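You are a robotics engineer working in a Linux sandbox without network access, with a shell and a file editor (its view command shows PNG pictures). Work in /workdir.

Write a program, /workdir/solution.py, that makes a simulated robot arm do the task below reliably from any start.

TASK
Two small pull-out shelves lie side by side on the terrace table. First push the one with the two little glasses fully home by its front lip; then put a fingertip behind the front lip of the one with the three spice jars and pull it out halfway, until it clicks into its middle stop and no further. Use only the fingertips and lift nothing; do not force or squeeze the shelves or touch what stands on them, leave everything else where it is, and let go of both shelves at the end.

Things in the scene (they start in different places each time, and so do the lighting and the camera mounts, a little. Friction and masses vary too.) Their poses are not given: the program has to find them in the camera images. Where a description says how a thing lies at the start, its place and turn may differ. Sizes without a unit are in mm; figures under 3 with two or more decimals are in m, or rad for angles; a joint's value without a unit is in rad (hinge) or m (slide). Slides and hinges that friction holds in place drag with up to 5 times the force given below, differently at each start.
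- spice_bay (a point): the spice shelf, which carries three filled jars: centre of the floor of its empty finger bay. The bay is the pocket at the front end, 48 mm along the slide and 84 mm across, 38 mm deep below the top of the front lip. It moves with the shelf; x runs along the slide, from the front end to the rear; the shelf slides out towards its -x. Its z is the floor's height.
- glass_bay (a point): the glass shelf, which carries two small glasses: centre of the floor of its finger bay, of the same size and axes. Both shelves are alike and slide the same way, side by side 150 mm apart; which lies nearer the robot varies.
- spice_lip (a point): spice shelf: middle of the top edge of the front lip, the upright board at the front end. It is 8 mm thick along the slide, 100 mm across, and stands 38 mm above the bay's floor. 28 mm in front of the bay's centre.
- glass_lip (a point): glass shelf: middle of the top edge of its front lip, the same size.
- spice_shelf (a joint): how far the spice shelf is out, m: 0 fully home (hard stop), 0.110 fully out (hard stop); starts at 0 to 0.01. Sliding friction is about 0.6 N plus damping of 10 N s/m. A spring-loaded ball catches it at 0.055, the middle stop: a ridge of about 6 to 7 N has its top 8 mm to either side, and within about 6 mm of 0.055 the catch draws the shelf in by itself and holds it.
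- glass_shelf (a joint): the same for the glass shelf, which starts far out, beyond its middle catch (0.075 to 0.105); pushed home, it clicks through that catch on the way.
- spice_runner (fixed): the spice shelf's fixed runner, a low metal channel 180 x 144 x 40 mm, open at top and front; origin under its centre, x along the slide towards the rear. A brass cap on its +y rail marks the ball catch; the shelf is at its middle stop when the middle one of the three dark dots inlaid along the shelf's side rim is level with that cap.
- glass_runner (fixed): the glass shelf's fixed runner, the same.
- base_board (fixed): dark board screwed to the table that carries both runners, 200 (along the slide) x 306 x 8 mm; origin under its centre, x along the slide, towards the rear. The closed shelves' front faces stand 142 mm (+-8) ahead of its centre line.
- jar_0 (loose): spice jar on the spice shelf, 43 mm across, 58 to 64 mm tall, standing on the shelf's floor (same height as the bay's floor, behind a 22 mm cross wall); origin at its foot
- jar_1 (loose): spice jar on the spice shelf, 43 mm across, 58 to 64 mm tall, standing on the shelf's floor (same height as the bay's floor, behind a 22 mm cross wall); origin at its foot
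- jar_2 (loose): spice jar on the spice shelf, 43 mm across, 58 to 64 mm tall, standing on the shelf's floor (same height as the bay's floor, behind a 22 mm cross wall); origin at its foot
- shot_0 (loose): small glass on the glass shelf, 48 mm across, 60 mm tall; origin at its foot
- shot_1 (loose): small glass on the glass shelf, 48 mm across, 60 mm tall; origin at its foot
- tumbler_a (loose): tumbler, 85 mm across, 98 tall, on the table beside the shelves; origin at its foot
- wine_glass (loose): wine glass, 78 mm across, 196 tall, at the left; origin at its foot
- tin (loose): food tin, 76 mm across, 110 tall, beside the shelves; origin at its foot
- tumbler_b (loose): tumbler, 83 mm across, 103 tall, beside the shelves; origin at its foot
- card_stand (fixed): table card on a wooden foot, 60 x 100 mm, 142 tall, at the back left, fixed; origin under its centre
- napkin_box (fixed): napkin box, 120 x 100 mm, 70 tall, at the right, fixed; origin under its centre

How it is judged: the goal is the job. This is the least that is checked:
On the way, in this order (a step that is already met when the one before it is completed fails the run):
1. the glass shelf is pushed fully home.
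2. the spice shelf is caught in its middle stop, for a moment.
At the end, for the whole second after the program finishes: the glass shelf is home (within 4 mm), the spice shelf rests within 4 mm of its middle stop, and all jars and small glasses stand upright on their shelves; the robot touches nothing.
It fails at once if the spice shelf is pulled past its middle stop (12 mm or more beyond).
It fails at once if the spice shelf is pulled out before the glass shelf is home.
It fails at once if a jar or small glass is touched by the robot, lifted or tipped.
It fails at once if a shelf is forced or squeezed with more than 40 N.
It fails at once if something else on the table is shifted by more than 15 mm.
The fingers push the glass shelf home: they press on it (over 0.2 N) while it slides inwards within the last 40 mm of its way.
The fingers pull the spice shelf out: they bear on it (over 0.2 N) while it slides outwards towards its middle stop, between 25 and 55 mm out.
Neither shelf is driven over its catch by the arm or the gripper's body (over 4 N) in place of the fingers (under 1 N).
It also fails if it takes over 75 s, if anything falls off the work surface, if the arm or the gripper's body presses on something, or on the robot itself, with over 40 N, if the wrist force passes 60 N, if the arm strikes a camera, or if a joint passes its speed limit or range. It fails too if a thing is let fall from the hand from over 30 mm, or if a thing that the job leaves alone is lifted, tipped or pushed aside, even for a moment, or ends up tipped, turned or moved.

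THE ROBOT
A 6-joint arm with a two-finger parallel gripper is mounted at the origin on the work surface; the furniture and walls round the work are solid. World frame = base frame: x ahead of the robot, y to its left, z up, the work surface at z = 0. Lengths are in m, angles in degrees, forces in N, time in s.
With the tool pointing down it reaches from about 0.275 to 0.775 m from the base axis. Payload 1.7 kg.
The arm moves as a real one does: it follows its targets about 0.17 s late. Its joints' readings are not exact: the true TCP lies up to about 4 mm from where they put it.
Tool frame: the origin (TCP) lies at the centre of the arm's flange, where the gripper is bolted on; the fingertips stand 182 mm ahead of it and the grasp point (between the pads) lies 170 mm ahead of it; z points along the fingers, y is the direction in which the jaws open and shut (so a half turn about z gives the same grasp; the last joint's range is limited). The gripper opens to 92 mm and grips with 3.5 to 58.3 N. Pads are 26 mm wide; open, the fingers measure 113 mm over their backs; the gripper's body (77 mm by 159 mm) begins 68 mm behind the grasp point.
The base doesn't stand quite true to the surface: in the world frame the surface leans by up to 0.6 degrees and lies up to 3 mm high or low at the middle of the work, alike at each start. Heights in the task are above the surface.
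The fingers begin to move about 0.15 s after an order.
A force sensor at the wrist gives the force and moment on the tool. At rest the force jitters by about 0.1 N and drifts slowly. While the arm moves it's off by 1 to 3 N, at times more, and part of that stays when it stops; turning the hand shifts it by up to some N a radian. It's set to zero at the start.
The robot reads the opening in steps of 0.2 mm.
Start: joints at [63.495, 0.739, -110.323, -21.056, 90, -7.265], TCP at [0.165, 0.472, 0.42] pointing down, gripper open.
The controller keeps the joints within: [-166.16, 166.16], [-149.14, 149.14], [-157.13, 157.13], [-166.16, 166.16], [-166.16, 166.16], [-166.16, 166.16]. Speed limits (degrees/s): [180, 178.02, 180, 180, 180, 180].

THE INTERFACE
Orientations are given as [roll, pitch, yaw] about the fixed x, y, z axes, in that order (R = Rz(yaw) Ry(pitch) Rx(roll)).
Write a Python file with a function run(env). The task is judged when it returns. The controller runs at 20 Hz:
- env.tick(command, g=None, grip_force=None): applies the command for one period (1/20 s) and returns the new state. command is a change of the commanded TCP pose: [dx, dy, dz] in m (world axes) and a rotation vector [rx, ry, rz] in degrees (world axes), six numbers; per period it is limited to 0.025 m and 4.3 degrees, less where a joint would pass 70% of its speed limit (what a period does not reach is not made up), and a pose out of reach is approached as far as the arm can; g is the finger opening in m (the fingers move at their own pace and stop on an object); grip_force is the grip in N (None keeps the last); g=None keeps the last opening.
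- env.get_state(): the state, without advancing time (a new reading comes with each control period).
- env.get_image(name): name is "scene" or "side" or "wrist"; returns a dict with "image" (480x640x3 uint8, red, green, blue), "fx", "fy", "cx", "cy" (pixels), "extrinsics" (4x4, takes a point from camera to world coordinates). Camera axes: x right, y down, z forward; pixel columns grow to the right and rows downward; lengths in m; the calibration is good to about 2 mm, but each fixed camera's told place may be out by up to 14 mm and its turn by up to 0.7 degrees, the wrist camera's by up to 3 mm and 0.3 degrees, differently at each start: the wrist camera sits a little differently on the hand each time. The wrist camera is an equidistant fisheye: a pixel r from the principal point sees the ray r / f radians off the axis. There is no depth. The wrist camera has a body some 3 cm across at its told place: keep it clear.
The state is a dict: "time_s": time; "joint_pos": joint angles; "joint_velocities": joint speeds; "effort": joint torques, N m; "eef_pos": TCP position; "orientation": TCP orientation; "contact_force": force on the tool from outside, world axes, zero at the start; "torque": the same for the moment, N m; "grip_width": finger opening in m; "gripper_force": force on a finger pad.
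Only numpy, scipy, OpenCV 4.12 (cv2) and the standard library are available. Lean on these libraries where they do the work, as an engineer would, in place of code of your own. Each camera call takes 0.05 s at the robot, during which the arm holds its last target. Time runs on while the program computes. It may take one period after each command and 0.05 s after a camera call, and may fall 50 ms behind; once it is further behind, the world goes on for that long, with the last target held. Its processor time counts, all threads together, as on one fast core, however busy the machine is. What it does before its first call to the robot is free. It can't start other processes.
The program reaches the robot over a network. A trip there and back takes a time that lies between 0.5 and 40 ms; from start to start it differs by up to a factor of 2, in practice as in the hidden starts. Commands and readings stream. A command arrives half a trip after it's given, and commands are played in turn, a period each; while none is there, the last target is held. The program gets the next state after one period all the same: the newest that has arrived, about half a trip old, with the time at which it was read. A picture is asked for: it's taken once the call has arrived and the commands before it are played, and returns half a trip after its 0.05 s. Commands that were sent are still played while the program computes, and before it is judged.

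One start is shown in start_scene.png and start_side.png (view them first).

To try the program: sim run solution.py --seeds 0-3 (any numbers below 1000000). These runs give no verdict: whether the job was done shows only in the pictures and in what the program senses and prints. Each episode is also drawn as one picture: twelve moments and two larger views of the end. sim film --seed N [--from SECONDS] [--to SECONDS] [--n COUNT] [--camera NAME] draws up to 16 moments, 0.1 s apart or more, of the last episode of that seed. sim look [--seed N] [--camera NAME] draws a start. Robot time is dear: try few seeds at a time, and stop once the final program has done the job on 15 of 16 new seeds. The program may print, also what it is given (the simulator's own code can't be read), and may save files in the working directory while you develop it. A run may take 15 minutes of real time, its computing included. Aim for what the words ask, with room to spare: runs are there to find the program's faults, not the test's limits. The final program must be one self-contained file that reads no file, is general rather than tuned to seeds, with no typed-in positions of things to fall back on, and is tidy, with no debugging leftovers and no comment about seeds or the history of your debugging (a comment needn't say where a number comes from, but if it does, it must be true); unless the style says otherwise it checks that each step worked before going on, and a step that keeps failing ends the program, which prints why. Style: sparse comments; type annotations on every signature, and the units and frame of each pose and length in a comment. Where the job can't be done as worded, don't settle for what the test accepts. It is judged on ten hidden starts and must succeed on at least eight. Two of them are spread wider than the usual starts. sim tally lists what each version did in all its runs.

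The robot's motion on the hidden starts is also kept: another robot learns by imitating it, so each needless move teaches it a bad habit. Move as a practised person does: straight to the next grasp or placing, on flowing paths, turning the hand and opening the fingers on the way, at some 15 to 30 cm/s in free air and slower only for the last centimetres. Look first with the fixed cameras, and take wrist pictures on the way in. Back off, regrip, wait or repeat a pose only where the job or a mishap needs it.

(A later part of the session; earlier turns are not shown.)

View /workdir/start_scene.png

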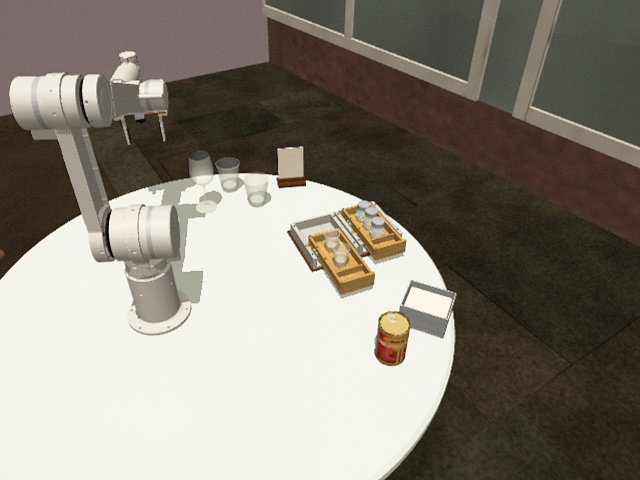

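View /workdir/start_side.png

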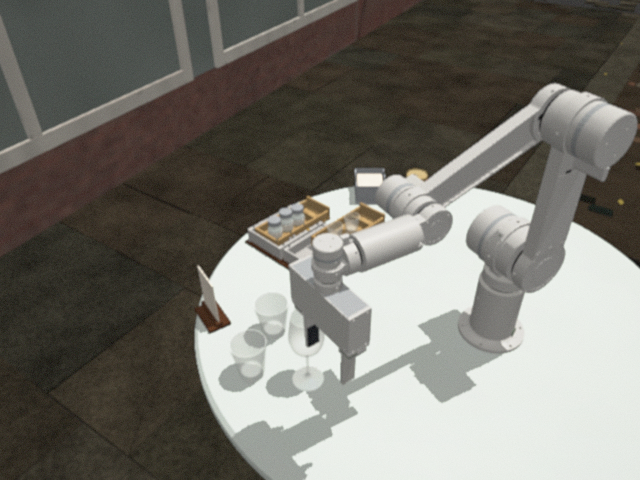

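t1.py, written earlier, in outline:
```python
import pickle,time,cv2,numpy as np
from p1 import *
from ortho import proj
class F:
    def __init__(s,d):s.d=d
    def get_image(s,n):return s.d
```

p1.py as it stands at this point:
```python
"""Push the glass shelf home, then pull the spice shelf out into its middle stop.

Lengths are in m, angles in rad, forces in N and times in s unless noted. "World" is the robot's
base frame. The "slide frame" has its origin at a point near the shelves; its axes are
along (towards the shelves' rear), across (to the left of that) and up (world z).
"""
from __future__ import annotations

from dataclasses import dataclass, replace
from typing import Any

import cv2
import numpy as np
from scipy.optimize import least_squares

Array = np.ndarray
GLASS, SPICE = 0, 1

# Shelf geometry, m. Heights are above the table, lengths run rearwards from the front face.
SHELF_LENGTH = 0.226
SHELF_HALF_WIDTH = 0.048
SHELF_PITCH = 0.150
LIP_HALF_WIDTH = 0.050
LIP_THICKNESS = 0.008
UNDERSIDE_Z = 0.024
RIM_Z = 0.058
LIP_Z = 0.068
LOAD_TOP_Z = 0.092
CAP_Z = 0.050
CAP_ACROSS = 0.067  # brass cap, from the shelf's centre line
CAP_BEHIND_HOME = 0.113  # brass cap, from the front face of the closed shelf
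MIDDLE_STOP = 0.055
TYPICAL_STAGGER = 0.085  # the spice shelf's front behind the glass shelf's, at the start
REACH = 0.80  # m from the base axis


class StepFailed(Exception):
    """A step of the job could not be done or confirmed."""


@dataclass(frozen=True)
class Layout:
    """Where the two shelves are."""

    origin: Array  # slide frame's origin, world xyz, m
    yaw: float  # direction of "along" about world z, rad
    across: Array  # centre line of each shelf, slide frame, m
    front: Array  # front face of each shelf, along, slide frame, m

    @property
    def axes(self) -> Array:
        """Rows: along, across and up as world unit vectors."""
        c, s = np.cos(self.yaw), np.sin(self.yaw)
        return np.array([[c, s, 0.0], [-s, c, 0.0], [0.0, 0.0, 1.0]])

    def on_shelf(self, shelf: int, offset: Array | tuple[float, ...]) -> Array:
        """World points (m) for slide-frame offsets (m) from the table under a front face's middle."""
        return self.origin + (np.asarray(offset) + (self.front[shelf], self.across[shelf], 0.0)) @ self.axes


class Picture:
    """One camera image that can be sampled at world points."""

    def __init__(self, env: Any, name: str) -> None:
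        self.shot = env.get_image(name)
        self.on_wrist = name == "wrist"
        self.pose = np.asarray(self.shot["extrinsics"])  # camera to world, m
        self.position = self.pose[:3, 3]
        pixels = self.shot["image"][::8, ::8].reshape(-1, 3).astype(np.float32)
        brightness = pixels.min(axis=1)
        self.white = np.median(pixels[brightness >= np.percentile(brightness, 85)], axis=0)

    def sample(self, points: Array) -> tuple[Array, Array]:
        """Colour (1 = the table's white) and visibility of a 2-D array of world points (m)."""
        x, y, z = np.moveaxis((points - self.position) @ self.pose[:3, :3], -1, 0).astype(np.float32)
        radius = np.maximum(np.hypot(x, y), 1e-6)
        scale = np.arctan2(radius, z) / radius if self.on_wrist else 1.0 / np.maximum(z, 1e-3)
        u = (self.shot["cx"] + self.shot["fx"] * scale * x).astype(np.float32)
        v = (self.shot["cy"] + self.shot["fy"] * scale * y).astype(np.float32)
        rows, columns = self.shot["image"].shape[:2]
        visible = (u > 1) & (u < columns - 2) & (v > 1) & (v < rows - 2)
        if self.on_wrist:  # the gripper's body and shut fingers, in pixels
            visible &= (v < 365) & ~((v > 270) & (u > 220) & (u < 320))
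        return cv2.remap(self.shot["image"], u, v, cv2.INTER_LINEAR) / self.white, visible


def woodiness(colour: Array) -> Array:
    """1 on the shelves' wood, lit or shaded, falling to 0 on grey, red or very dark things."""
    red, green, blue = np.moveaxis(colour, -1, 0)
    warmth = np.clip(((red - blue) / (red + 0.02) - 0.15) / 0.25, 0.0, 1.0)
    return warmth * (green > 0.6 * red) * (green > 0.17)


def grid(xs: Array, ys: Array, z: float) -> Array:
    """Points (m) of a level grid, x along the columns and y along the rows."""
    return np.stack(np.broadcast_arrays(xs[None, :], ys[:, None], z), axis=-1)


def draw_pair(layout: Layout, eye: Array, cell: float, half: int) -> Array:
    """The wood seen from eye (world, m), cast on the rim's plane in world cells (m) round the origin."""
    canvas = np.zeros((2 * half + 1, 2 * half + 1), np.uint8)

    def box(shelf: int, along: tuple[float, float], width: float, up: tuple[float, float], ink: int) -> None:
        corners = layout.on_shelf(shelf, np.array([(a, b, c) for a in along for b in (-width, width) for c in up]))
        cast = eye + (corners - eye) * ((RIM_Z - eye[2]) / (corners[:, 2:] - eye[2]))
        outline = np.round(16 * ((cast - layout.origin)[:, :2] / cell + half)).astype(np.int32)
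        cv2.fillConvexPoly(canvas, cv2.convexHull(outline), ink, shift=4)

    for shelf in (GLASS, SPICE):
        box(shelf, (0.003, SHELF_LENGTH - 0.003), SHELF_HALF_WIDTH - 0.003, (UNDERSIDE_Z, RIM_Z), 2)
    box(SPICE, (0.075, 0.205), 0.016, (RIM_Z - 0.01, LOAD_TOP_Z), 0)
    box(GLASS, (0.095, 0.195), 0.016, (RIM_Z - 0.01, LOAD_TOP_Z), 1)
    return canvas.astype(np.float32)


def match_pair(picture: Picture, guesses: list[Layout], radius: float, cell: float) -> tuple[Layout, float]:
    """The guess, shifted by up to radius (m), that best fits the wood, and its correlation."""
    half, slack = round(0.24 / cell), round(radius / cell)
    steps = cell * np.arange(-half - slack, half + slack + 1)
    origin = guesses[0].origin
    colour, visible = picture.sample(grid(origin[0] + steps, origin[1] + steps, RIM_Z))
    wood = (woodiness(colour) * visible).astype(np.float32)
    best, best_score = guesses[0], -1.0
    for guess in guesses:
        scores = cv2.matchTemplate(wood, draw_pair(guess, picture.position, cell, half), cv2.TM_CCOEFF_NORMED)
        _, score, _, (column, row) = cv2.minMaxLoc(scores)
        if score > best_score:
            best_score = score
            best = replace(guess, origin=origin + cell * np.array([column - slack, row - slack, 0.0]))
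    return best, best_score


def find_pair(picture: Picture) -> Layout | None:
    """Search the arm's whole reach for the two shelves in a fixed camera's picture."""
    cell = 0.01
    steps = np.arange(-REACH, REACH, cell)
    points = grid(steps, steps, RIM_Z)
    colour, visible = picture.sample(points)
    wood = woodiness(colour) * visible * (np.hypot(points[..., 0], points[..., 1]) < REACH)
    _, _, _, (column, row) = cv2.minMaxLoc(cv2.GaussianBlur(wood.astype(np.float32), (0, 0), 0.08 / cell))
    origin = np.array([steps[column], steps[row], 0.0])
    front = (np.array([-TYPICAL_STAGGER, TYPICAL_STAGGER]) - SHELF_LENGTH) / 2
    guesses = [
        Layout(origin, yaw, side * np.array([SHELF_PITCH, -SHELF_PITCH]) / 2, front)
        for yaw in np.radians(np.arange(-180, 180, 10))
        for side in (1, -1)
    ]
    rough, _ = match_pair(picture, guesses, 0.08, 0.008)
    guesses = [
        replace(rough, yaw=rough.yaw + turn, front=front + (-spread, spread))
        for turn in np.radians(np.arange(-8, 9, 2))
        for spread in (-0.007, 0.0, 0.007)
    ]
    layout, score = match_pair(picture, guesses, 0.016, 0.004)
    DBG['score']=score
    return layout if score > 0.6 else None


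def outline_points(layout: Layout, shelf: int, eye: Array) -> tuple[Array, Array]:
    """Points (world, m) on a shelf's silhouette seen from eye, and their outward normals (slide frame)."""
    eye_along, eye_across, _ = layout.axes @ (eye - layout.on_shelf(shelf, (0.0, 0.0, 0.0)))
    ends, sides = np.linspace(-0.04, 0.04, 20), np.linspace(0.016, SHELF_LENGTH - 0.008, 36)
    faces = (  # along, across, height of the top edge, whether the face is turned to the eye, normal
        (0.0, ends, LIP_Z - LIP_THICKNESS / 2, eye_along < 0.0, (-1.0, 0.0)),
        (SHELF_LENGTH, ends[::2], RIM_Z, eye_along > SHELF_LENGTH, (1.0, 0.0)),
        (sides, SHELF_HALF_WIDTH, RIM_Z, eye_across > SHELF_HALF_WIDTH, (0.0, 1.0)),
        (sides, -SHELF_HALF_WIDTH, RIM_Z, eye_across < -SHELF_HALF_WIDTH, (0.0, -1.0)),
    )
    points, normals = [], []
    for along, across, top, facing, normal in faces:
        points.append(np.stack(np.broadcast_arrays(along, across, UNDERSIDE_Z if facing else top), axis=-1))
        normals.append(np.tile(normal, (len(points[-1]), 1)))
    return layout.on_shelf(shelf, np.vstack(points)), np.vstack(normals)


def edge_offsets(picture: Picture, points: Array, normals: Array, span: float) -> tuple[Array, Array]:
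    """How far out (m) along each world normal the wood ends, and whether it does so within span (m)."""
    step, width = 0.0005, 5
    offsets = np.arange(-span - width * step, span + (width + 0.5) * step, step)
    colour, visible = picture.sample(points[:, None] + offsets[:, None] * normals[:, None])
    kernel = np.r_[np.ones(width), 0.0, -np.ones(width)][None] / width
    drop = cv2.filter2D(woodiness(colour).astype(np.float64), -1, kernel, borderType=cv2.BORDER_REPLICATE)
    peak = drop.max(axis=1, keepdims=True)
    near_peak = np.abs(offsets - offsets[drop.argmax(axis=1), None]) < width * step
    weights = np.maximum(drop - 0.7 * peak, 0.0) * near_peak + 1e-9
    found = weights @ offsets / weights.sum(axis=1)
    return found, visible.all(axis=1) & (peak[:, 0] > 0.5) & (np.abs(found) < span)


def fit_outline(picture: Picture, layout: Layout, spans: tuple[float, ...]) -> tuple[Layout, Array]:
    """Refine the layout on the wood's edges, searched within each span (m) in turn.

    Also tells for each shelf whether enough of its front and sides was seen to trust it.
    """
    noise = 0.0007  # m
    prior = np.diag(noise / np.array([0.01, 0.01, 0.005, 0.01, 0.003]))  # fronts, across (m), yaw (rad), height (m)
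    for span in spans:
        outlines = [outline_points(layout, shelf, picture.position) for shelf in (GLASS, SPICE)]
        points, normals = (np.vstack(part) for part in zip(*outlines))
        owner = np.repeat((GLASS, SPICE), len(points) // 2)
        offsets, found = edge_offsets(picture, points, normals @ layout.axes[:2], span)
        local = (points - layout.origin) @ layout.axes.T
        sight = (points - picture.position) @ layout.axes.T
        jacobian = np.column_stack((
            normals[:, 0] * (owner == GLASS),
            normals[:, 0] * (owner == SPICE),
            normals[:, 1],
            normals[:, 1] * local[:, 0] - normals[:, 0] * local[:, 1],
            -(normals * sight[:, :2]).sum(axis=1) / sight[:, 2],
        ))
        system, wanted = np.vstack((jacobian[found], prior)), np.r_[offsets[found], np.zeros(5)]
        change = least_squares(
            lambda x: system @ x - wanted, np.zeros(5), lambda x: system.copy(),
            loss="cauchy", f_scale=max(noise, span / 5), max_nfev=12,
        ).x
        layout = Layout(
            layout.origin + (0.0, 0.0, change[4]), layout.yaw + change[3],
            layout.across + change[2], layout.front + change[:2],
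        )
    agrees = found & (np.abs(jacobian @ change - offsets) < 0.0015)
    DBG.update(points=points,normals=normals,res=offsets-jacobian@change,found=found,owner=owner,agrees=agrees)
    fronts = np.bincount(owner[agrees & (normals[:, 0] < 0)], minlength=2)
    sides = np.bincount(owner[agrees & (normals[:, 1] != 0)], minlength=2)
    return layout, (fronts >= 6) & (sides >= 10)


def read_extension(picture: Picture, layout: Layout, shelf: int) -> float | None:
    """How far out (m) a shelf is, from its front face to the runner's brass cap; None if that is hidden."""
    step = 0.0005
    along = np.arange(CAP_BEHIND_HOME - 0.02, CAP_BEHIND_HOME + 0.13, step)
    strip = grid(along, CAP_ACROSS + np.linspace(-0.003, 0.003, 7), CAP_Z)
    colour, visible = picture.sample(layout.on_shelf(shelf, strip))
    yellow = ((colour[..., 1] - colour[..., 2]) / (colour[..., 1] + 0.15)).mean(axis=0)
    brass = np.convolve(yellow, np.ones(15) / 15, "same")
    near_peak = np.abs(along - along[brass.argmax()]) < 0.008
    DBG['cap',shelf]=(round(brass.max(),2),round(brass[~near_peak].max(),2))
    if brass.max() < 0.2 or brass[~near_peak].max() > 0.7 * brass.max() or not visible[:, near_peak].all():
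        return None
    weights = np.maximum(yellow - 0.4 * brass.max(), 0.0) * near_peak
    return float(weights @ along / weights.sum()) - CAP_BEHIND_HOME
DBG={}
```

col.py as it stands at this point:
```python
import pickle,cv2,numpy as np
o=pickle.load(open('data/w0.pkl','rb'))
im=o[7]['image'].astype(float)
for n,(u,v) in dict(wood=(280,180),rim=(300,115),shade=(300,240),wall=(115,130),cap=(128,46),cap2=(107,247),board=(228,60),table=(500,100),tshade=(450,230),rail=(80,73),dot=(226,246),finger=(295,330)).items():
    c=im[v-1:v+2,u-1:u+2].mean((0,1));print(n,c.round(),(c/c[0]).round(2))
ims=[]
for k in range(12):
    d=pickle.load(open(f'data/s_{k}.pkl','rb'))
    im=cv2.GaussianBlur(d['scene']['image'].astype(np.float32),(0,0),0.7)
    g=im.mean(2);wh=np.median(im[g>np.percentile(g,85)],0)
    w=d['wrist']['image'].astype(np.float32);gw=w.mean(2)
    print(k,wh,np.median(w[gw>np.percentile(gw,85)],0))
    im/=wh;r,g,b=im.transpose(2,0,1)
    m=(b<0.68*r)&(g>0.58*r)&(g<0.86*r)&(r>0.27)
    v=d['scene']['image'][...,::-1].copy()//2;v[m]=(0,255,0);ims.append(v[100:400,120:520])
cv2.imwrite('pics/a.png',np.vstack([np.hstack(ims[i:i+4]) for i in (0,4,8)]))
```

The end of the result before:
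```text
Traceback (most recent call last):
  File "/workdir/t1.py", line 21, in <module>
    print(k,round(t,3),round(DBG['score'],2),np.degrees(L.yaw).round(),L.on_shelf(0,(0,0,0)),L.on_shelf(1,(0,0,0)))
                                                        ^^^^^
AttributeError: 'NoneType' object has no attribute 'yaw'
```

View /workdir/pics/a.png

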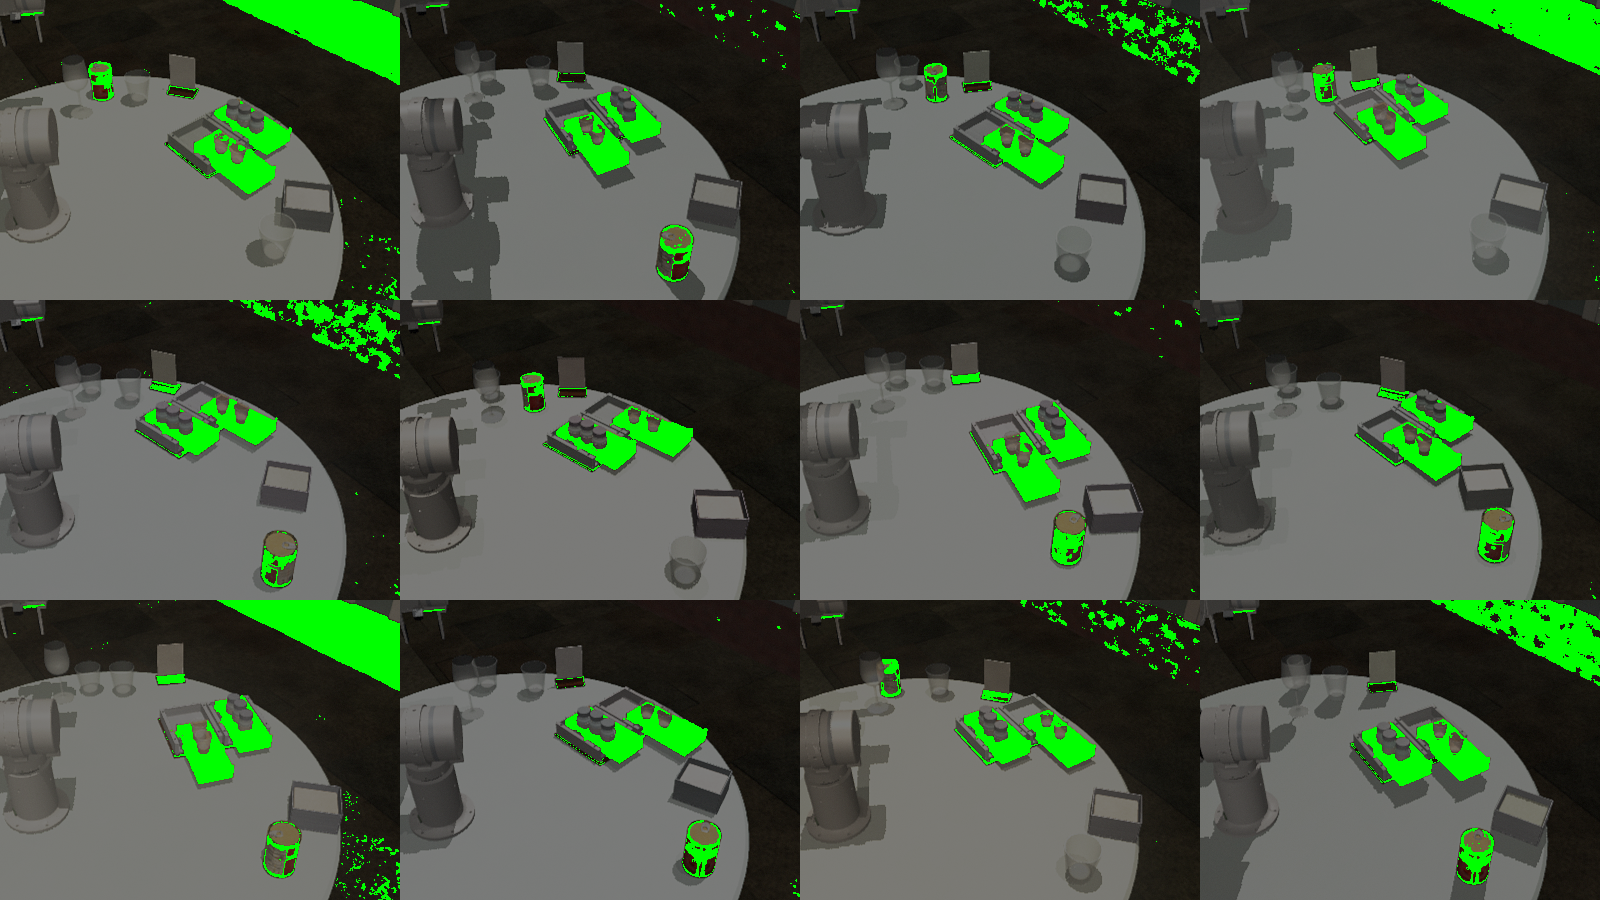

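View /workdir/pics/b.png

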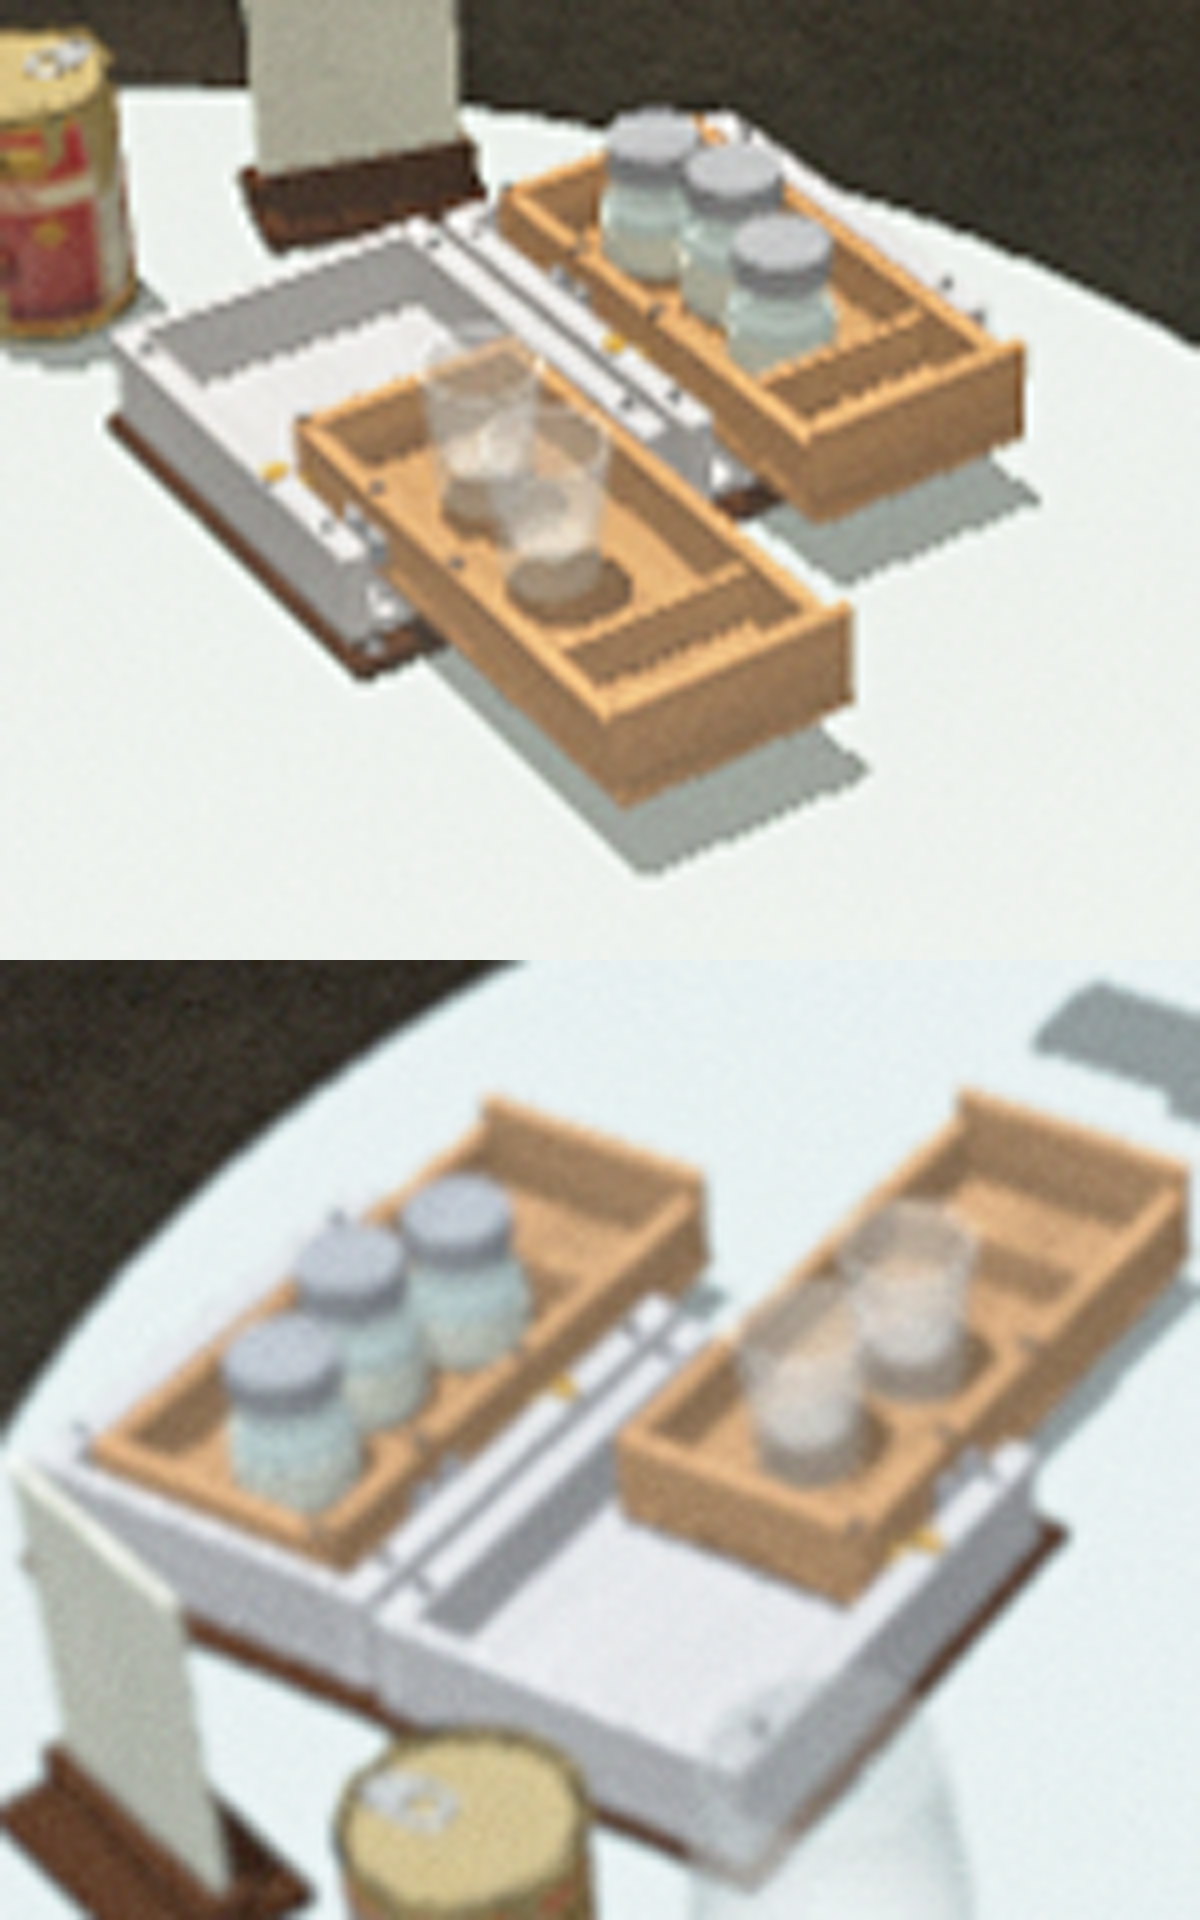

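```bash
cd /workdir; cat > t2.py <<'E'
from t1 import *
ims=[]
for k in range(12):
    d=pickle.load(open(f'data/s_{k}.pkl','rb'))['scene'];p=Picture(F(d),'scene')
    st=np.arange(-.8,.8,.004);c,v=p.sample(grid(st,st,RIM_Z));ims.append((woodiness(c)*v*255).astype(np.uint8))
    print(p.white, np.percentile(c[...,1][(woodiness(c)*v>.8)&(np.hypot(*np.meshgrid(st-.5,st))<.12)],[1,5,20,50]),np.percentile(d['image'][380:470,500:630,1]/p.white[1],[50,95,99]))
cv2.imwrite('pics/a.png',np.vstack([np.hstack(ims[i:i+4]) for i in (0,4,8)]))
E
python3 t2.py
```

View /workdir/pics/a.png

```text
[244. 244. 234.] [0.2141 0.459  0.4795 0.5902] [0.1844 0.2336 0.25  ]
[237. 241. 236.] [0.3361 0.3568 0.3867 0.4585] [0.1618 0.2075 0.2241]
[234. 239. 234.] [0.364  0.3849 0.4226 0.4895] [0.1757 0.2218 0.2385]
[240. 244. 240.] [0.418  0.4426 0.4672 0.5   ] [0.1885 0.2377 0.2582]
[241. 244. 242.] [0.266  0.418  0.4385 0.4836] [0.168  0.2131 0.2295]
[244. 244. 240.] [0.2664 0.2869 0.3156 0.4057] [0.168  0.2131 0.2295]
[243. 244. 240.] [0.3071 0.3443 0.3918 0.5246] [0.1639 0.209  0.2254]
[241. 244. 239.] [0.2418 0.2992 0.3566 0.4467] [0.168  0.2131 0.2295]
[243. 244. 236.] [0.318  0.4918 0.5533 0.7008] [0.1844 0.2336 0.25  ]
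[242. 244. 241.] [0.2787 0.2951 0.3156 0.3566] [0.1721 0.2172 0.2336]
[244. 243. 233.] [0.2881 0.3374 0.428  0.4815] [0.1687 0.214  0.2346]
[229. 231. 226.] [0.3819 0.3983 0.4312 0.5065] [0.1602 0.2078 0.2208]
```

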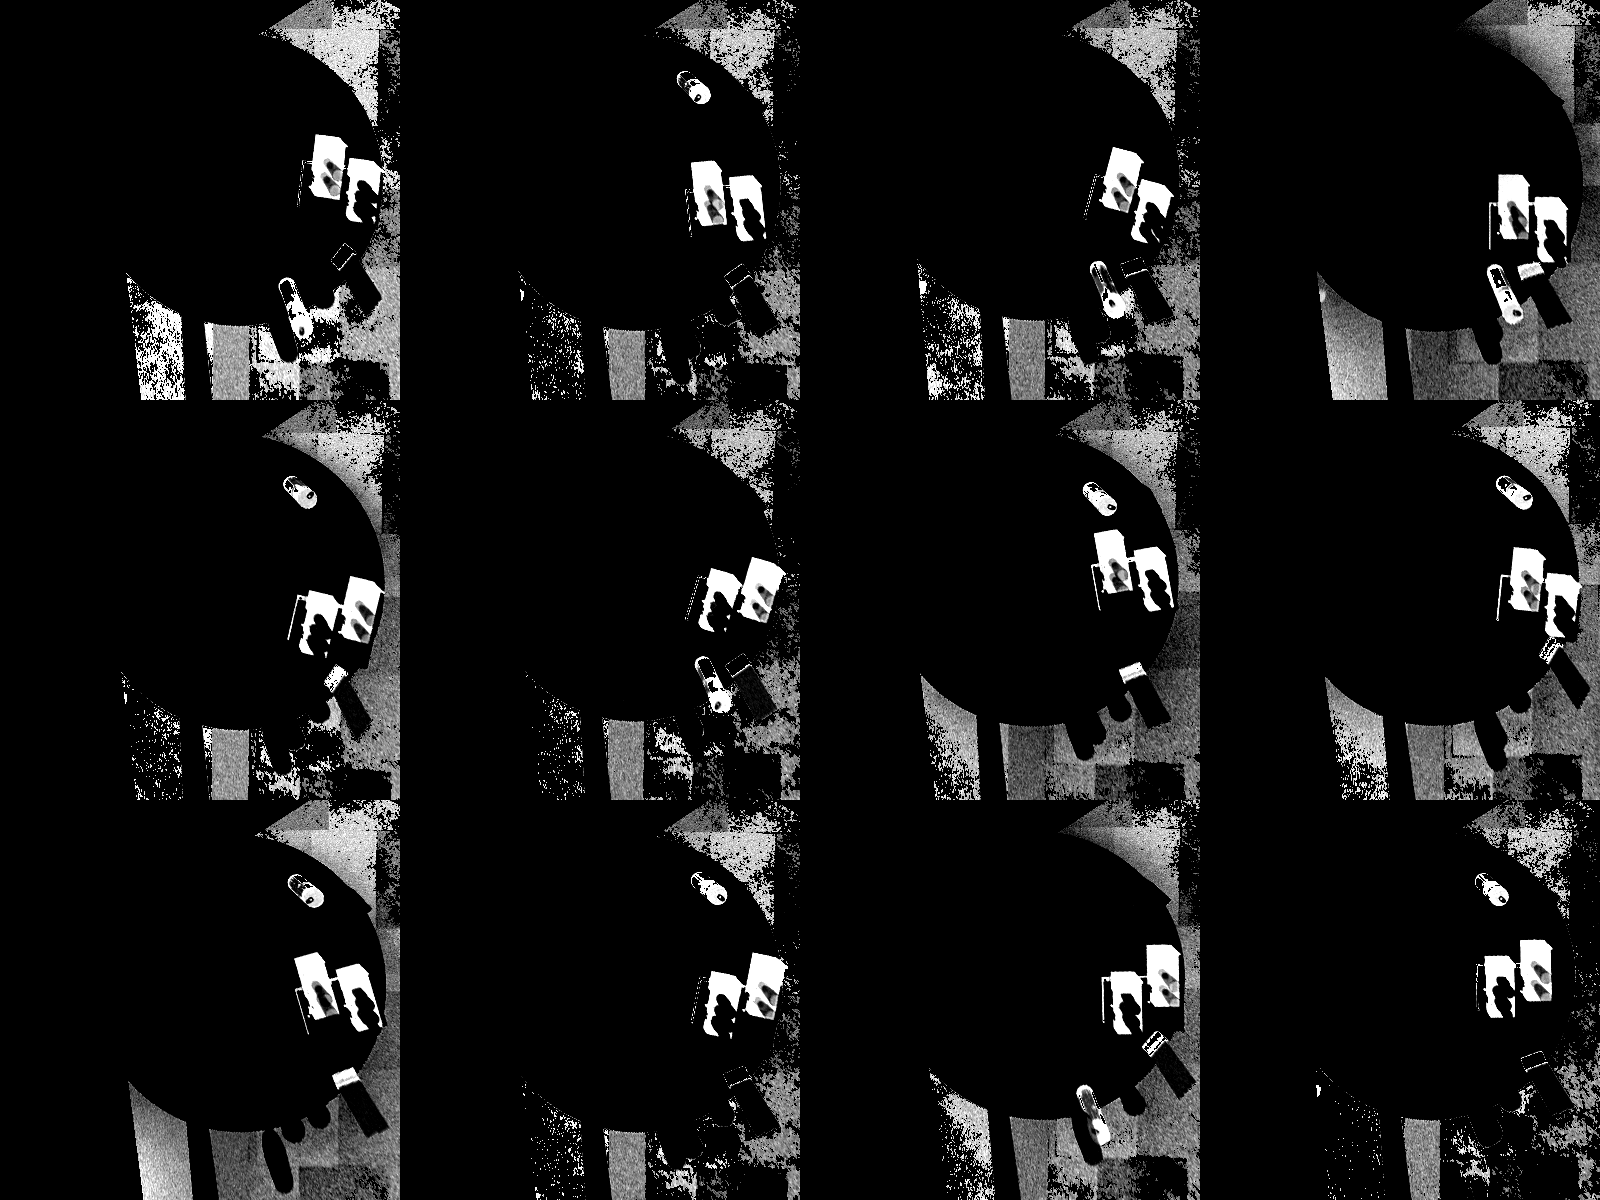

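```bash
cd /workdir; sed -i 's/    return warmth \* (green > 0.6 \* red) \* (green > 0.17)/    return warmth * (green > 0.6 * red) * np.clip((red - blue - 0.07) \/ 0.05, 0.0, 1.0)/' p1.py; OMP_NUM_THREADS=1 OPENBLAS_NUM_THREADS=1 python3 t1.py
```

```text
0 0.112 0.86 96.0 [ 0.5317 -0.2365  0.    ] [ 0.672  -0.1363  0.    ]
1 0.103 0.87 84.0 [ 0.4339 -0.1218  0.    ] [ 0.5905 -0.0669  0.    ]
2 0.107 0.88 104.0 [ 0.5185 -0.1778  0.    ] [ 0.6401 -0.0455  0.    ]
3 0.106 0.8 88.0 [ 0.4594 -0.0738  0.    ] [0.6127 0.0199 0.    ]
4 0.109 0.83 104.0 [ 0.6781 -0.0575  0.    ] [0.5086 0.0022 0.    ]
5 0.1 0.86 104.0 [ 0.6784 -0.1347  0.    ] [ 0.5123 -0.0885  0.    ]
6 0.107 0.87 80.0 [ 0.4399 -0.255   0.    ] [ 0.6048 -0.1836  0.    ]
7 0.103 0.83 94.0 [ 0.5245 -0.1833  0.    ] [ 0.6672 -0.0741  0.    ]
8 0.107 0.89 72.0 [ 0.4405 -0.1534  0.    ] [ 0.6137 -0.1056  0.    ]
9 0.107 0.85 100.0 [ 0.6821 -0.153   0.    ] [ 0.5172 -0.0816  0.    ]
10 0.113 0.84 88.0 [ 0.6593 -0.195   0.    ] [ 0.5128 -0.0908  0.    ]
11 0.112 0.89 90.0 [ 0.555  -0.2225  0.    ] [ 0.405  -0.1515  0.    ]
[ 0.4594 -0.0738  0.    ] 88.0
0.8135673999786377 [ 0.4554 -0.0818  0.    ] 0.006733721000000248
1 0.02 [False  True] 90.32 [ 0.4604 -0.0821  0.0076] [0.6098 0.0137 0.0076] [0.09861690532875624, -0.001418510325807601] (np.float64(0.26), np.float64(0.0)) (np.float64(0.39), np.float64(0.0))
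     [((1, 0), 10, -0.1), ((0, 1), 27, 0.2), ((0, -1), 36, 1.0)]
     [((-1, 0), 20, 0.2), ((0, 1), 30, 2.0), ((0, -1), 33, -0.0)]
2 0.013 [ True  True] 90.2 [ 0.4591 -0.0795  0.0069] [0.6088 0.0119 0.0069] [None, None] (np.float64(0.18), np.float64(0.12)) (np.float64(0.0), np.float64(0.0))
     [((-1, 0), 20, -0.0), ((0, 1), 27, 0.3), ((0, -1), 30, 1.0)]
     [((-1, 0), 20, -0.0), ((0, 1), 16, -0.2), ((0, -1), 20, -0.3)]
3 0.013 [ True  True] 90.21 [ 0.4617 -0.0793  0.006 ] [0.6113 0.0121 0.006 ] [None, None] (np.float64(0.03), np.float64(0.0)) (np.float64(0.0), np.float64(0.0))
     [((-1, 0), 18, 0.0), ((0, 1), 31, 0.2), ((0, -1), 29, 1.2)]
     [((-1, 0), 20, 0.0), ((0, 1), 10, 2.7), ((0, -1), 14, -0.2)]
4 0.012 [ True False] 90.07 [ 0.4615 -0.0809  0.0102] [0.6114 0.0093 0.0102] [None, None] (np.float64(0.0), np.float64(0.0)) (np.float64(0.0), np.float64(0.0))
     [((-1, 0), 20, 0.0), ((0, 1), 12, 0.0), ((0, -1), 12, 0.0)]
     [((-1, 0), 20, 0.0)]
7 0.013 [ True  True] 89.97 [ 0.4577 -0.0806  0.0017] [0.6077 0.0128 0.0017] [0.09727707501850429, 8.448825736054322e-05] (np.float64(0.34), np.float64(0.01)) (np.float64(0.31), np.float64(0.01))
     [((-1, 0), 20, -0.2), ((1, 0), 10, -0.6), ((0, 1), 31, 0.4), ((0, -1), 34, 2.6)]
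     [((-1, 0), 6, 0.0), ((1, 0), 2, 0.1), ((0, 1), 28, -0.1)]
8 0.011 [ True False] 89.82 [ 0.4574 -0.0811  0.0011] [0.6077 0.0131 0.0011] [0.09750991467545607, None] (np.float64(0.35), np.float64(0.13)) (np.float64(0.0), np.float64(0.0))
     [((-1, 0), 17, -0.0), ((1, 0), 6, -0.0), ((0, 1), 35, 0.0)]
     []
```

```bash
cd /workdir; cat > cal.py <<'E'
from t1 import *
import p1
o=pickle.load(open('data/w0.pkl','rb'))
L=find_pair(Picture(F(o[0]),'scene'));L,sc=match_pair(Picture(F(o[1]),'wrist'),[L],0.048,0.004)
L,_=fit_outline(Picture(F(o[1]),'wrist'),L,(0.012,0.005,0.003))
rows=[]
for k in (1,2,3,4,7,8):
    p=Picture(F(o[k]),'wrist');M,ok=fit_outline(p,L,(0.012,0.005,0.003))
    for s in (0,1):
        P,N=outline_points(M,s,p.position);W=N@M.axes[:2];off,f=edge_offsets(p,P,W,0.005)
        for q,n,w,a in zip(P[f],N[f],W[f],off[f]): rows.append((k,s,tuple(n),q[2]-M.origin[2]<0.03,q+a*w,p.position))
def res(x):
    x0,y0,yaw,st,wt,wb,zt,zb,zl,Ln=x[:10];sh=dict(zip((1,2,3,4,7,8),x[10:].reshape(6,2)))
    A=np.array([[np.cos(yaw),np.sin(yaw)],[-np.sin(yaw),np.cos(yaw)]]);r=[]
    for k,s,n,bot,q,e in rows:
        z=zb if bot else (zl if n==(-1,0) else zt)
        g=e+(q-e)*(z-e[2])/(q[2]-e[2]);l=A@(g[:2]+sh[k]-(x0,y0))-(st*s,-0.15*s)
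        r.append(l[0] if n==(-1,0) else l[0]-Ln if n==(1,0) else l[1]*n[1]-(wb if bot else wt))
    return np.r_[r,x[10:]*1.5]*1e3
s=least_squares(res,np.r_[.46,-.08,1.57,.093,.048,.048,.058,.024,.064,.226,np.zeros(12)],loss='cauchy',f_scale=.5,x_scale=1e-3)
print(s.x,np.median(abs(s.fun)))
E
python3 cal.py
```

View /workdir/pics/a.png

```text
[ 0.4597 -0.0798  1.5701  0.0919  0.0493  0.0502  0.0615  0.0296  0.0694  0.2232  0.0001 -0.0012 -0.0002  0.0002 -0.0007 -0.0002 -0.001   0.001   0.0008 -0.0002  0.0004  0.0001] 0.10285098529699832
```

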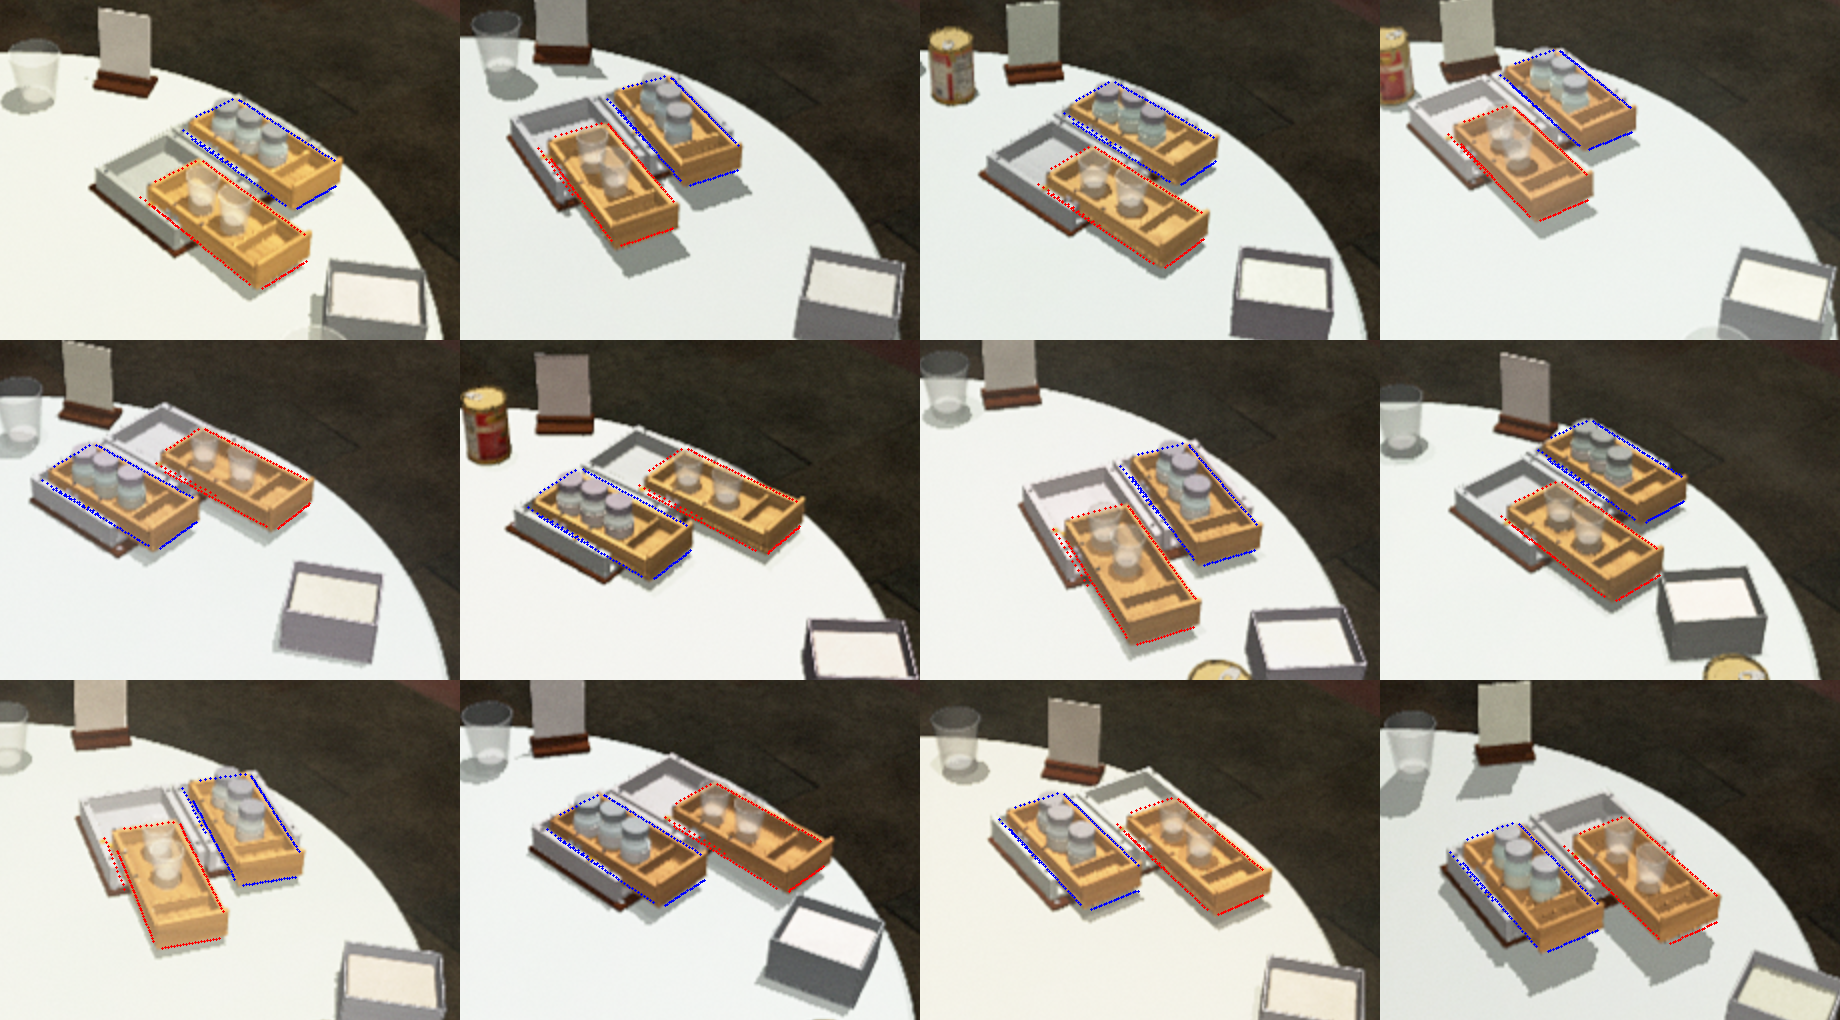

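```bash
cd /workdir; python3 - <<'E'
s=open('p1.py').read()
s=s.replace('SHELF_LENGTH = 0.226','SHELF_LENGTH = 0.223').replace('SHELF_HALF_WIDTH = 0.048','SHELF_HALF_WIDTH = 0.0497').replace('UNDERSIDE_Z = 0.024','UNDERSIDE_Z = 0.027').replace('RIM_Z = 0.058','RIM_Z = 0.060').replace('LIP_Z = 0.068','LIP_Z = 0.070').replace('LIP_HALF_WIDTH = 0.050\n','').replace('LOAD_TOP_Z = 0.092','LOAD_TOP_Z = 0.094')
open('p1.py','w').write(s)
import re
s='\n'.join(l for l in s.split('\n') if 'DBG' not in l)
s=s.replace('''REACH = 0.80  # m from the base axis
''','''
# The robot.
PERIOD = 0.05
REACH = 0.80  # m from the base axis
TOOL_LENGTH = 0.182  # m from the TCP to the fingertips
FINGER_HALF_WIDTH = 0.013  # m, along the slide
SHUT = 0.002  # m of finger opening

# The moves. Fingertip heights are m above the table, speeds m/s.
LOOK_Z = 0.238
CLEAR_Z = LIP_Z + 0.030
WORK_Z = LIP_Z - 0.018
GAP = 0.008  # m between fingers and lip on the way down
AIR_SPEED = 0.28
SLIDE_SPEED = 0.07
TOLERANCE = 0.003  # m off a stop that still counts as in it
TRIES = 3
''')
s+='''

class Arm:
    """Streams overlapping smooth strokes of the fingertips, with the tool pointing down."""

    def __init__(self, env: Any) -> None:
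        self.env = env
        self.state = env.get_state()
        self.sent = np.r_[self.tip, np.radians(self.state["orientation"][2])]  # world xyz (m) and yaw (rad)
        self.plan = np.zeros((0, 4))  # the change of self.sent in each coming period

    @property
    def tip(self) -> Array:
        """Measured fingertip position, world, m."""
        return np.asarray(self.state["eef_pos"]) - (0.0, 0.0, TOOL_LENGTH)

    @property
    def force(self) -> Array:
        """Force on the tool, world, N."""
        return np.asarray(self.state["contact_force"])

    @property
    def goal(self) -> Array:
        """Where the planned strokes end: world xyz (m) and yaw (rad)."""
        return self.sent + self.plan.sum(axis=0)

    def stroke(self, change: Array, speed: float, ramp: float) -> None:
        """Lay a change of world xyz (m) and yaw (rad) over the plan, easing in and out over ramp (s)."""
        cruise = max(np.linalg.norm(change[:3]) / speed, abs(change[3]) / np.radians(45), ramp)
        ease = np.hanning(round(ramp / PERIOD) + 2)[1:-1]
        shares = np.convolve(np.ones(int(np.ceil(cruise / PERIOD))), ease)
        self.plan = np.pad(self.plan, ((0, max(len(shares) - len(self.plan), 0)), (0, 0)))
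        self.plan[: len(shares)] += np.outer(shares / shares.sum(), change)

    def head_for(self, point: Array, yaw: float, speed: float, ramp: float) -> None:
        """Plan a level stroke to above a world point (m), turning the hand to yaw (rad, world)."""
        change = np.r_[point, yaw] - self.goal
        self.stroke(np.r_[change[:2], 0.0, (change[3] + np.pi) % (2 * np.pi) - np.pi], speed, ramp)

    def change_height(self, z: float, speed: float, ramp: float) -> None:
        """Plan an upright stroke to world height z (m)."""
        self.stroke(np.array([0.0, 0.0, z - self.goal[2], 0.0]), speed, ramp)

    def tick(self, extra: Array | float = 0.0) -> None:
        """Play one period of the plan, plus an extra world shift (m)."""
        step = self.plan[:1].sum(axis=0)
        step[:3] += extra
        self.plan = self.plan[1:]
        self.sent = self.sent + step
        self.state = self.env.tick([*step[:3], 0.0, 0.0, np.degrees(step[3])], g=SHUT)

    def play(self, leave: float = 0.0) -> None:
        """Play the plan until leave seconds of it remain."""
        while len(self.plan) > round(leave / PERIOD):
            self.tick()

    def play_until(self, reached: Callable[[], bool]) -> None:
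        """Play the plan until the measured arm meets a condition."""
        for _ in range(len(self.plan) + 12):
            if reached():
                return
            self.tick()
        raise StepFailed("the arm did not get where it was sent")

    def halt(self) -> None:
        """Drop the plan and hold the fingertips where they are."""
        self.plan = np.zeros((0, 4))
        while np.linalg.norm(lead := self.tip - self.sent[:3]) > 0.003:
            self.tick(lead * min(1.0, 0.015 / np.linalg.norm(lead)))


class Job:
    """The steps of the task, and what is known of the shelves so far."""

    def __init__(self, env: Any) -> None:
        self.env = env
        self.arm = Arm(env)
        self.layout = self.locate()
        self.out = np.full(2, np.nan)  # how far out each shelf is, m

    def locate(self) -> Layout:
        for camera in ("scene", "side", "scene"):
            if layout := find_pair(Picture(self.env, camera)):
                return layout
        raise StepFailed("the fixed cameras do not show the shelves")

    def spot(self, shelf: int, along: float, z: float = 0.0) -> Array:
        """World point (m) on a shelf's centre line: along (m) behind its front face, z (m) above the table."""
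        return self.layout.on_shelf(shelf, (along, 0.0, z))

    def head_for(self, shelf: int, along: float, speed: float, ramp: float) -> None:
        self.arm.head_for(self.spot(shelf, along), self.layout.yaw, speed, ramp)

    def change_height(self, z: float, speed: float, ramp: float) -> None:
        self.arm.change_height(self.layout.origin[2] + z, speed, ramp)

    def height(self) -> float:
        """Measured fingertip height above the table, m."""
        return self.arm.tip[2] - self.layout.origin[2]

    def survey(self) -> None:
        """Place both shelves and their runners from a wrist picture taken high above them."""
        picture = Picture(self.env, "wrist")
        layout, score = match_pair(picture, [self.layout], 0.056, 0.004)
        if score < 0.45:
            raise StepFailed("the wrist camera does not show the shelves")
        self.arm.tick()
        self.layout, seen = fit_outline(picture, layout, (0.016, 0.006, 0.003))
        for shelf in (GLASS, SPICE):
            out = read_extension(picture, self.layout, shelf)
            self.out[shelf] = np.nan if out is None else out
        print("survey", round(score, 2), seen, self.out.round(4), np.degrees(self.layout.yaw).round(2), self.spot(0, 0).round(4), self.spot(1, 0).round(4))

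    def look(self, shelf: int) -> None:
        """Correct the layout from a wrist picture that must show the given shelf's lip."""
        picture = Picture(self.env, "wrist")
        layout, seen = fit_outline(picture, self.layout, (0.010, 0.003))
        if not seen[shelf]:
            raise StepFailed("the wrist camera does not show the lip")
        self.layout = layout
        outs = [read_extension(picture, layout, each) if seen[each] else None for each in (GLASS, SPICE)]
        print("look", seen, outs, np.degrees(self.layout.yaw).round(2), self.spot(0, 0).round(4), self.spot(1, 0).round(4))
        for each, out in enumerate(outs):
            if out is not None:
                self.out[each] = out

    def lower(self) -> None:
        """Bring the fingertips down to working height, stopping if they land on something."""
        self.change_height(WORK_Z, 0.12, 0.3)
        rest = self.arm.force[2]
        while self.height() > WORK_Z + 0.006 and len(self.arm.plan):
            self.arm.tick()
            if self.arm.force[2] - rest > 6.0:
                raise StepFailed("the fingers landed on something")

    def slide(self, direction: Array, slow_from: float, limit: float, creep: float) -> Iterator[tuple[float, float]]:
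        """Feed the fingertips along a world direction, yielding their place (m) along it and its load (N).

        They slow to creep (m/s) by the place slow_from (m) and end at the place limit (m).
        """
        arm, speed, rest = self.arm, 0.0, self.arm.force
        for _ in range(round(12.0 / PERIOD)):
            sent = arm.goal[:3] @ direction
            if sent >= limit - 1e-6 and arm.tip @ direction > limit - 0.0015:
                return
            braking = np.sqrt(creep**2 + 2 * 0.2 * max(slow_from - sent, 0.0))
            speed = min(speed + 0.3 * PERIOD, SLIDE_SPEED, braking, max(limit - sent, 0.0) / PERIOD)
            arm.tick(direction * speed * PERIOD)
            load = (rest - arm.force) @ direction
            if load > 22.0:
                raise StepFailed("the shelf does not slide")
            yield arm.tip @ direction, load

    def reach_glass_lip(self) -> None:
        arm, before_lip = self.arm, -FINGER_HALF_WIDTH - GAP
        self.head_for(GLASS, before_lip, AIR_SPEED, 0.6)
        arm.play_until(lambda: np.linalg.norm((arm.goal[:3] - arm.tip)[:2]) < 0.15)
        self.change_height(CLEAR_Z, 0.25, 0.5)
        self.survey()
        self.head_for(GLASS, before_lip, AIR_SPEED, 0.3)
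        arm.play_until(lambda: self.height() < CLEAR_Z + 0.05)
        self.look(GLASS)
        self.head_for(GLASS, before_lip, AIR_SPEED, 0.15)
        self.lower()

    def push_home(self) -> None:
        inwards = self.layout.axes[0]
        home = self.spot(GLASS, self.out[GLASS] - FINGER_HALF_WIDTH) @ inwards
        loads = []
        for place, load in self.slide(inwards, home - 0.005, home + 0.012, 0.012):
            loads.append(load)
            if place > home - 0.012 and load - min(loads[-12:]) > 5.0:
                break
        else:
            raise StepFailed("the glass shelf did not meet its stop")
        print("home felt", round(place - home, 4), load, home)
        self.arm.tick(inwards * (place - 0.001 - self.arm.goal[:3] @ inwards))
        self.layout = replace(self.layout, front=self.layout.front + (self.out[GLASS], 0.0))
        self.out[GLASS] = 0.0

    def reach_spice_bay(self) -> None:
        arm, behind_lip = self.arm, LIP_THICKNESS + GAP + FINGER_HALF_WIDTH
        arm.stroke(np.r_[-0.006 * self.layout.axes[0], 0.0], 0.05, 0.1)
        arm.play(leave=0.05)
        self.change_height(CLEAR_Z + 0.02, 0.2, 0.3)
        arm.play(leave=0.35)
        self.head_for(SPICE, behind_lip, 0.25, 0.4)
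        arm.play(leave=0.35)
        self.look(SPICE)
        self.head_for(SPICE, behind_lip, AIR_SPEED, 0.15)
        arm.play(leave=0.2)
        self.lower()

    def pull_to_middle(self) -> None:
        outwards = -self.layout.axes[0]
        travel = MIDDLE_STOP - self.out[SPICE]
        middle = self.spot(SPICE, LIP_THICKNESS + FINGER_HALF_WIDTH - travel) @ outwards
        peak, ridge = 0.0, middle
        for place, load in self.slide(outwards, middle - 0.014, middle + 0.003, 0.018):
            if place > middle - 0.016:
                if load > peak:
                    peak, ridge = load, place
                if peak > 4.0 and load < peak - 3.5:
                    break
        print("click", round(ridge - middle, 4), round(place - middle, 4), round(self.arm.goal[:3] @ outwards - middle, 4), peak, middle)
        for _ in range(4):
            self.arm.tick()
        self.layout = replace(self.layout, front=self.layout.front - (0.0, travel))

    def let_go(self) -> None:
        arm = self.arm
        arm.stroke(np.r_[0.006 * self.layout.axes[0], 0.0], 0.05, 0.1)
        arm.play(leave=0.05)
        self.change_height(0.19, 0.25, 0.4)
        arm.play()
        self.look(SPICE)


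def run(env: Any) -> None:
    try:
        job = Job(env)
        job.reach_glass_lip()
        job.push_home()
        job.reach_spice_bay()
        job.pull_to_middle()
        job.let_go()
    except StepFailed as why:
        print(f"Stopped: {why}")
'''
s=s.replace('from typing import Any','from typing import Any, Callable, Iterator')
open('solution.py','w').write(s)
E
cat > harness.txt <<'E'


_run = run
class _Log:
    def __init__(s, env): s.env=env; s.log=[]; s.pics=[]
    def get_state(s): return s.env.get_state()
    def tick(s, c, **k):
        st=s.env.tick(c, **k); s.log.append((list(c), st)); return st
    def get_image(s, n):
        d=s.env.get_image(n); s.pics.append((n, len(s.log), d)); return d
def run(env):
    import pickle, zlib
    e=_Log(env)
    try: _run(e)
    finally:
        tag='%08x'%zlib.crc32(np.round(e.pics[0][2]['extrinsics'],4).tobytes())
        print('tag',tag)
        pickle.dump((e.log,e.pics),open(f'/workdir/data/r_{tag}.pkl','wb'))
E
cat solution.py harness.txt > dev.py; sim run dev.py --seeds 0
```

```text
seed 0: ran (12.72 s)
  peaks (forces smoothed over 0.04 s; joint_speed as a share of its limit): {'wrist_N': 11.05, 'joint_speed': 0.29}
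  printed:
    survey 0.87 [ True  True] [ 0.0958 -0.0004] 89.95 [ 0.459  -0.0791  0.0015] [0.6091 0.0128 0.0015]
    look [ True  True] [None, None] 89.93 [ 0.4604 -0.0808  0.0007] [0.6105 0.0118 0.0007]
    home felt 0.0026 7.25533819391932 0.0026384625047682704
    look [ True  True] [-3.582790231874966e-05, 0.000931813079839125] 89.96 [ 0.4601  0.0167 -0.    ] [ 0.6101  0.0115 -0.    ]
    click -0.0152 -0.0104 -0.0057 8.009223900709019 0.021221295017621596
    Stopped: the wrist camera does not show the lip
    tag f12444e8
seed 0 drawn, picture: /workdir/pics/film_14_0.png
1 run
```

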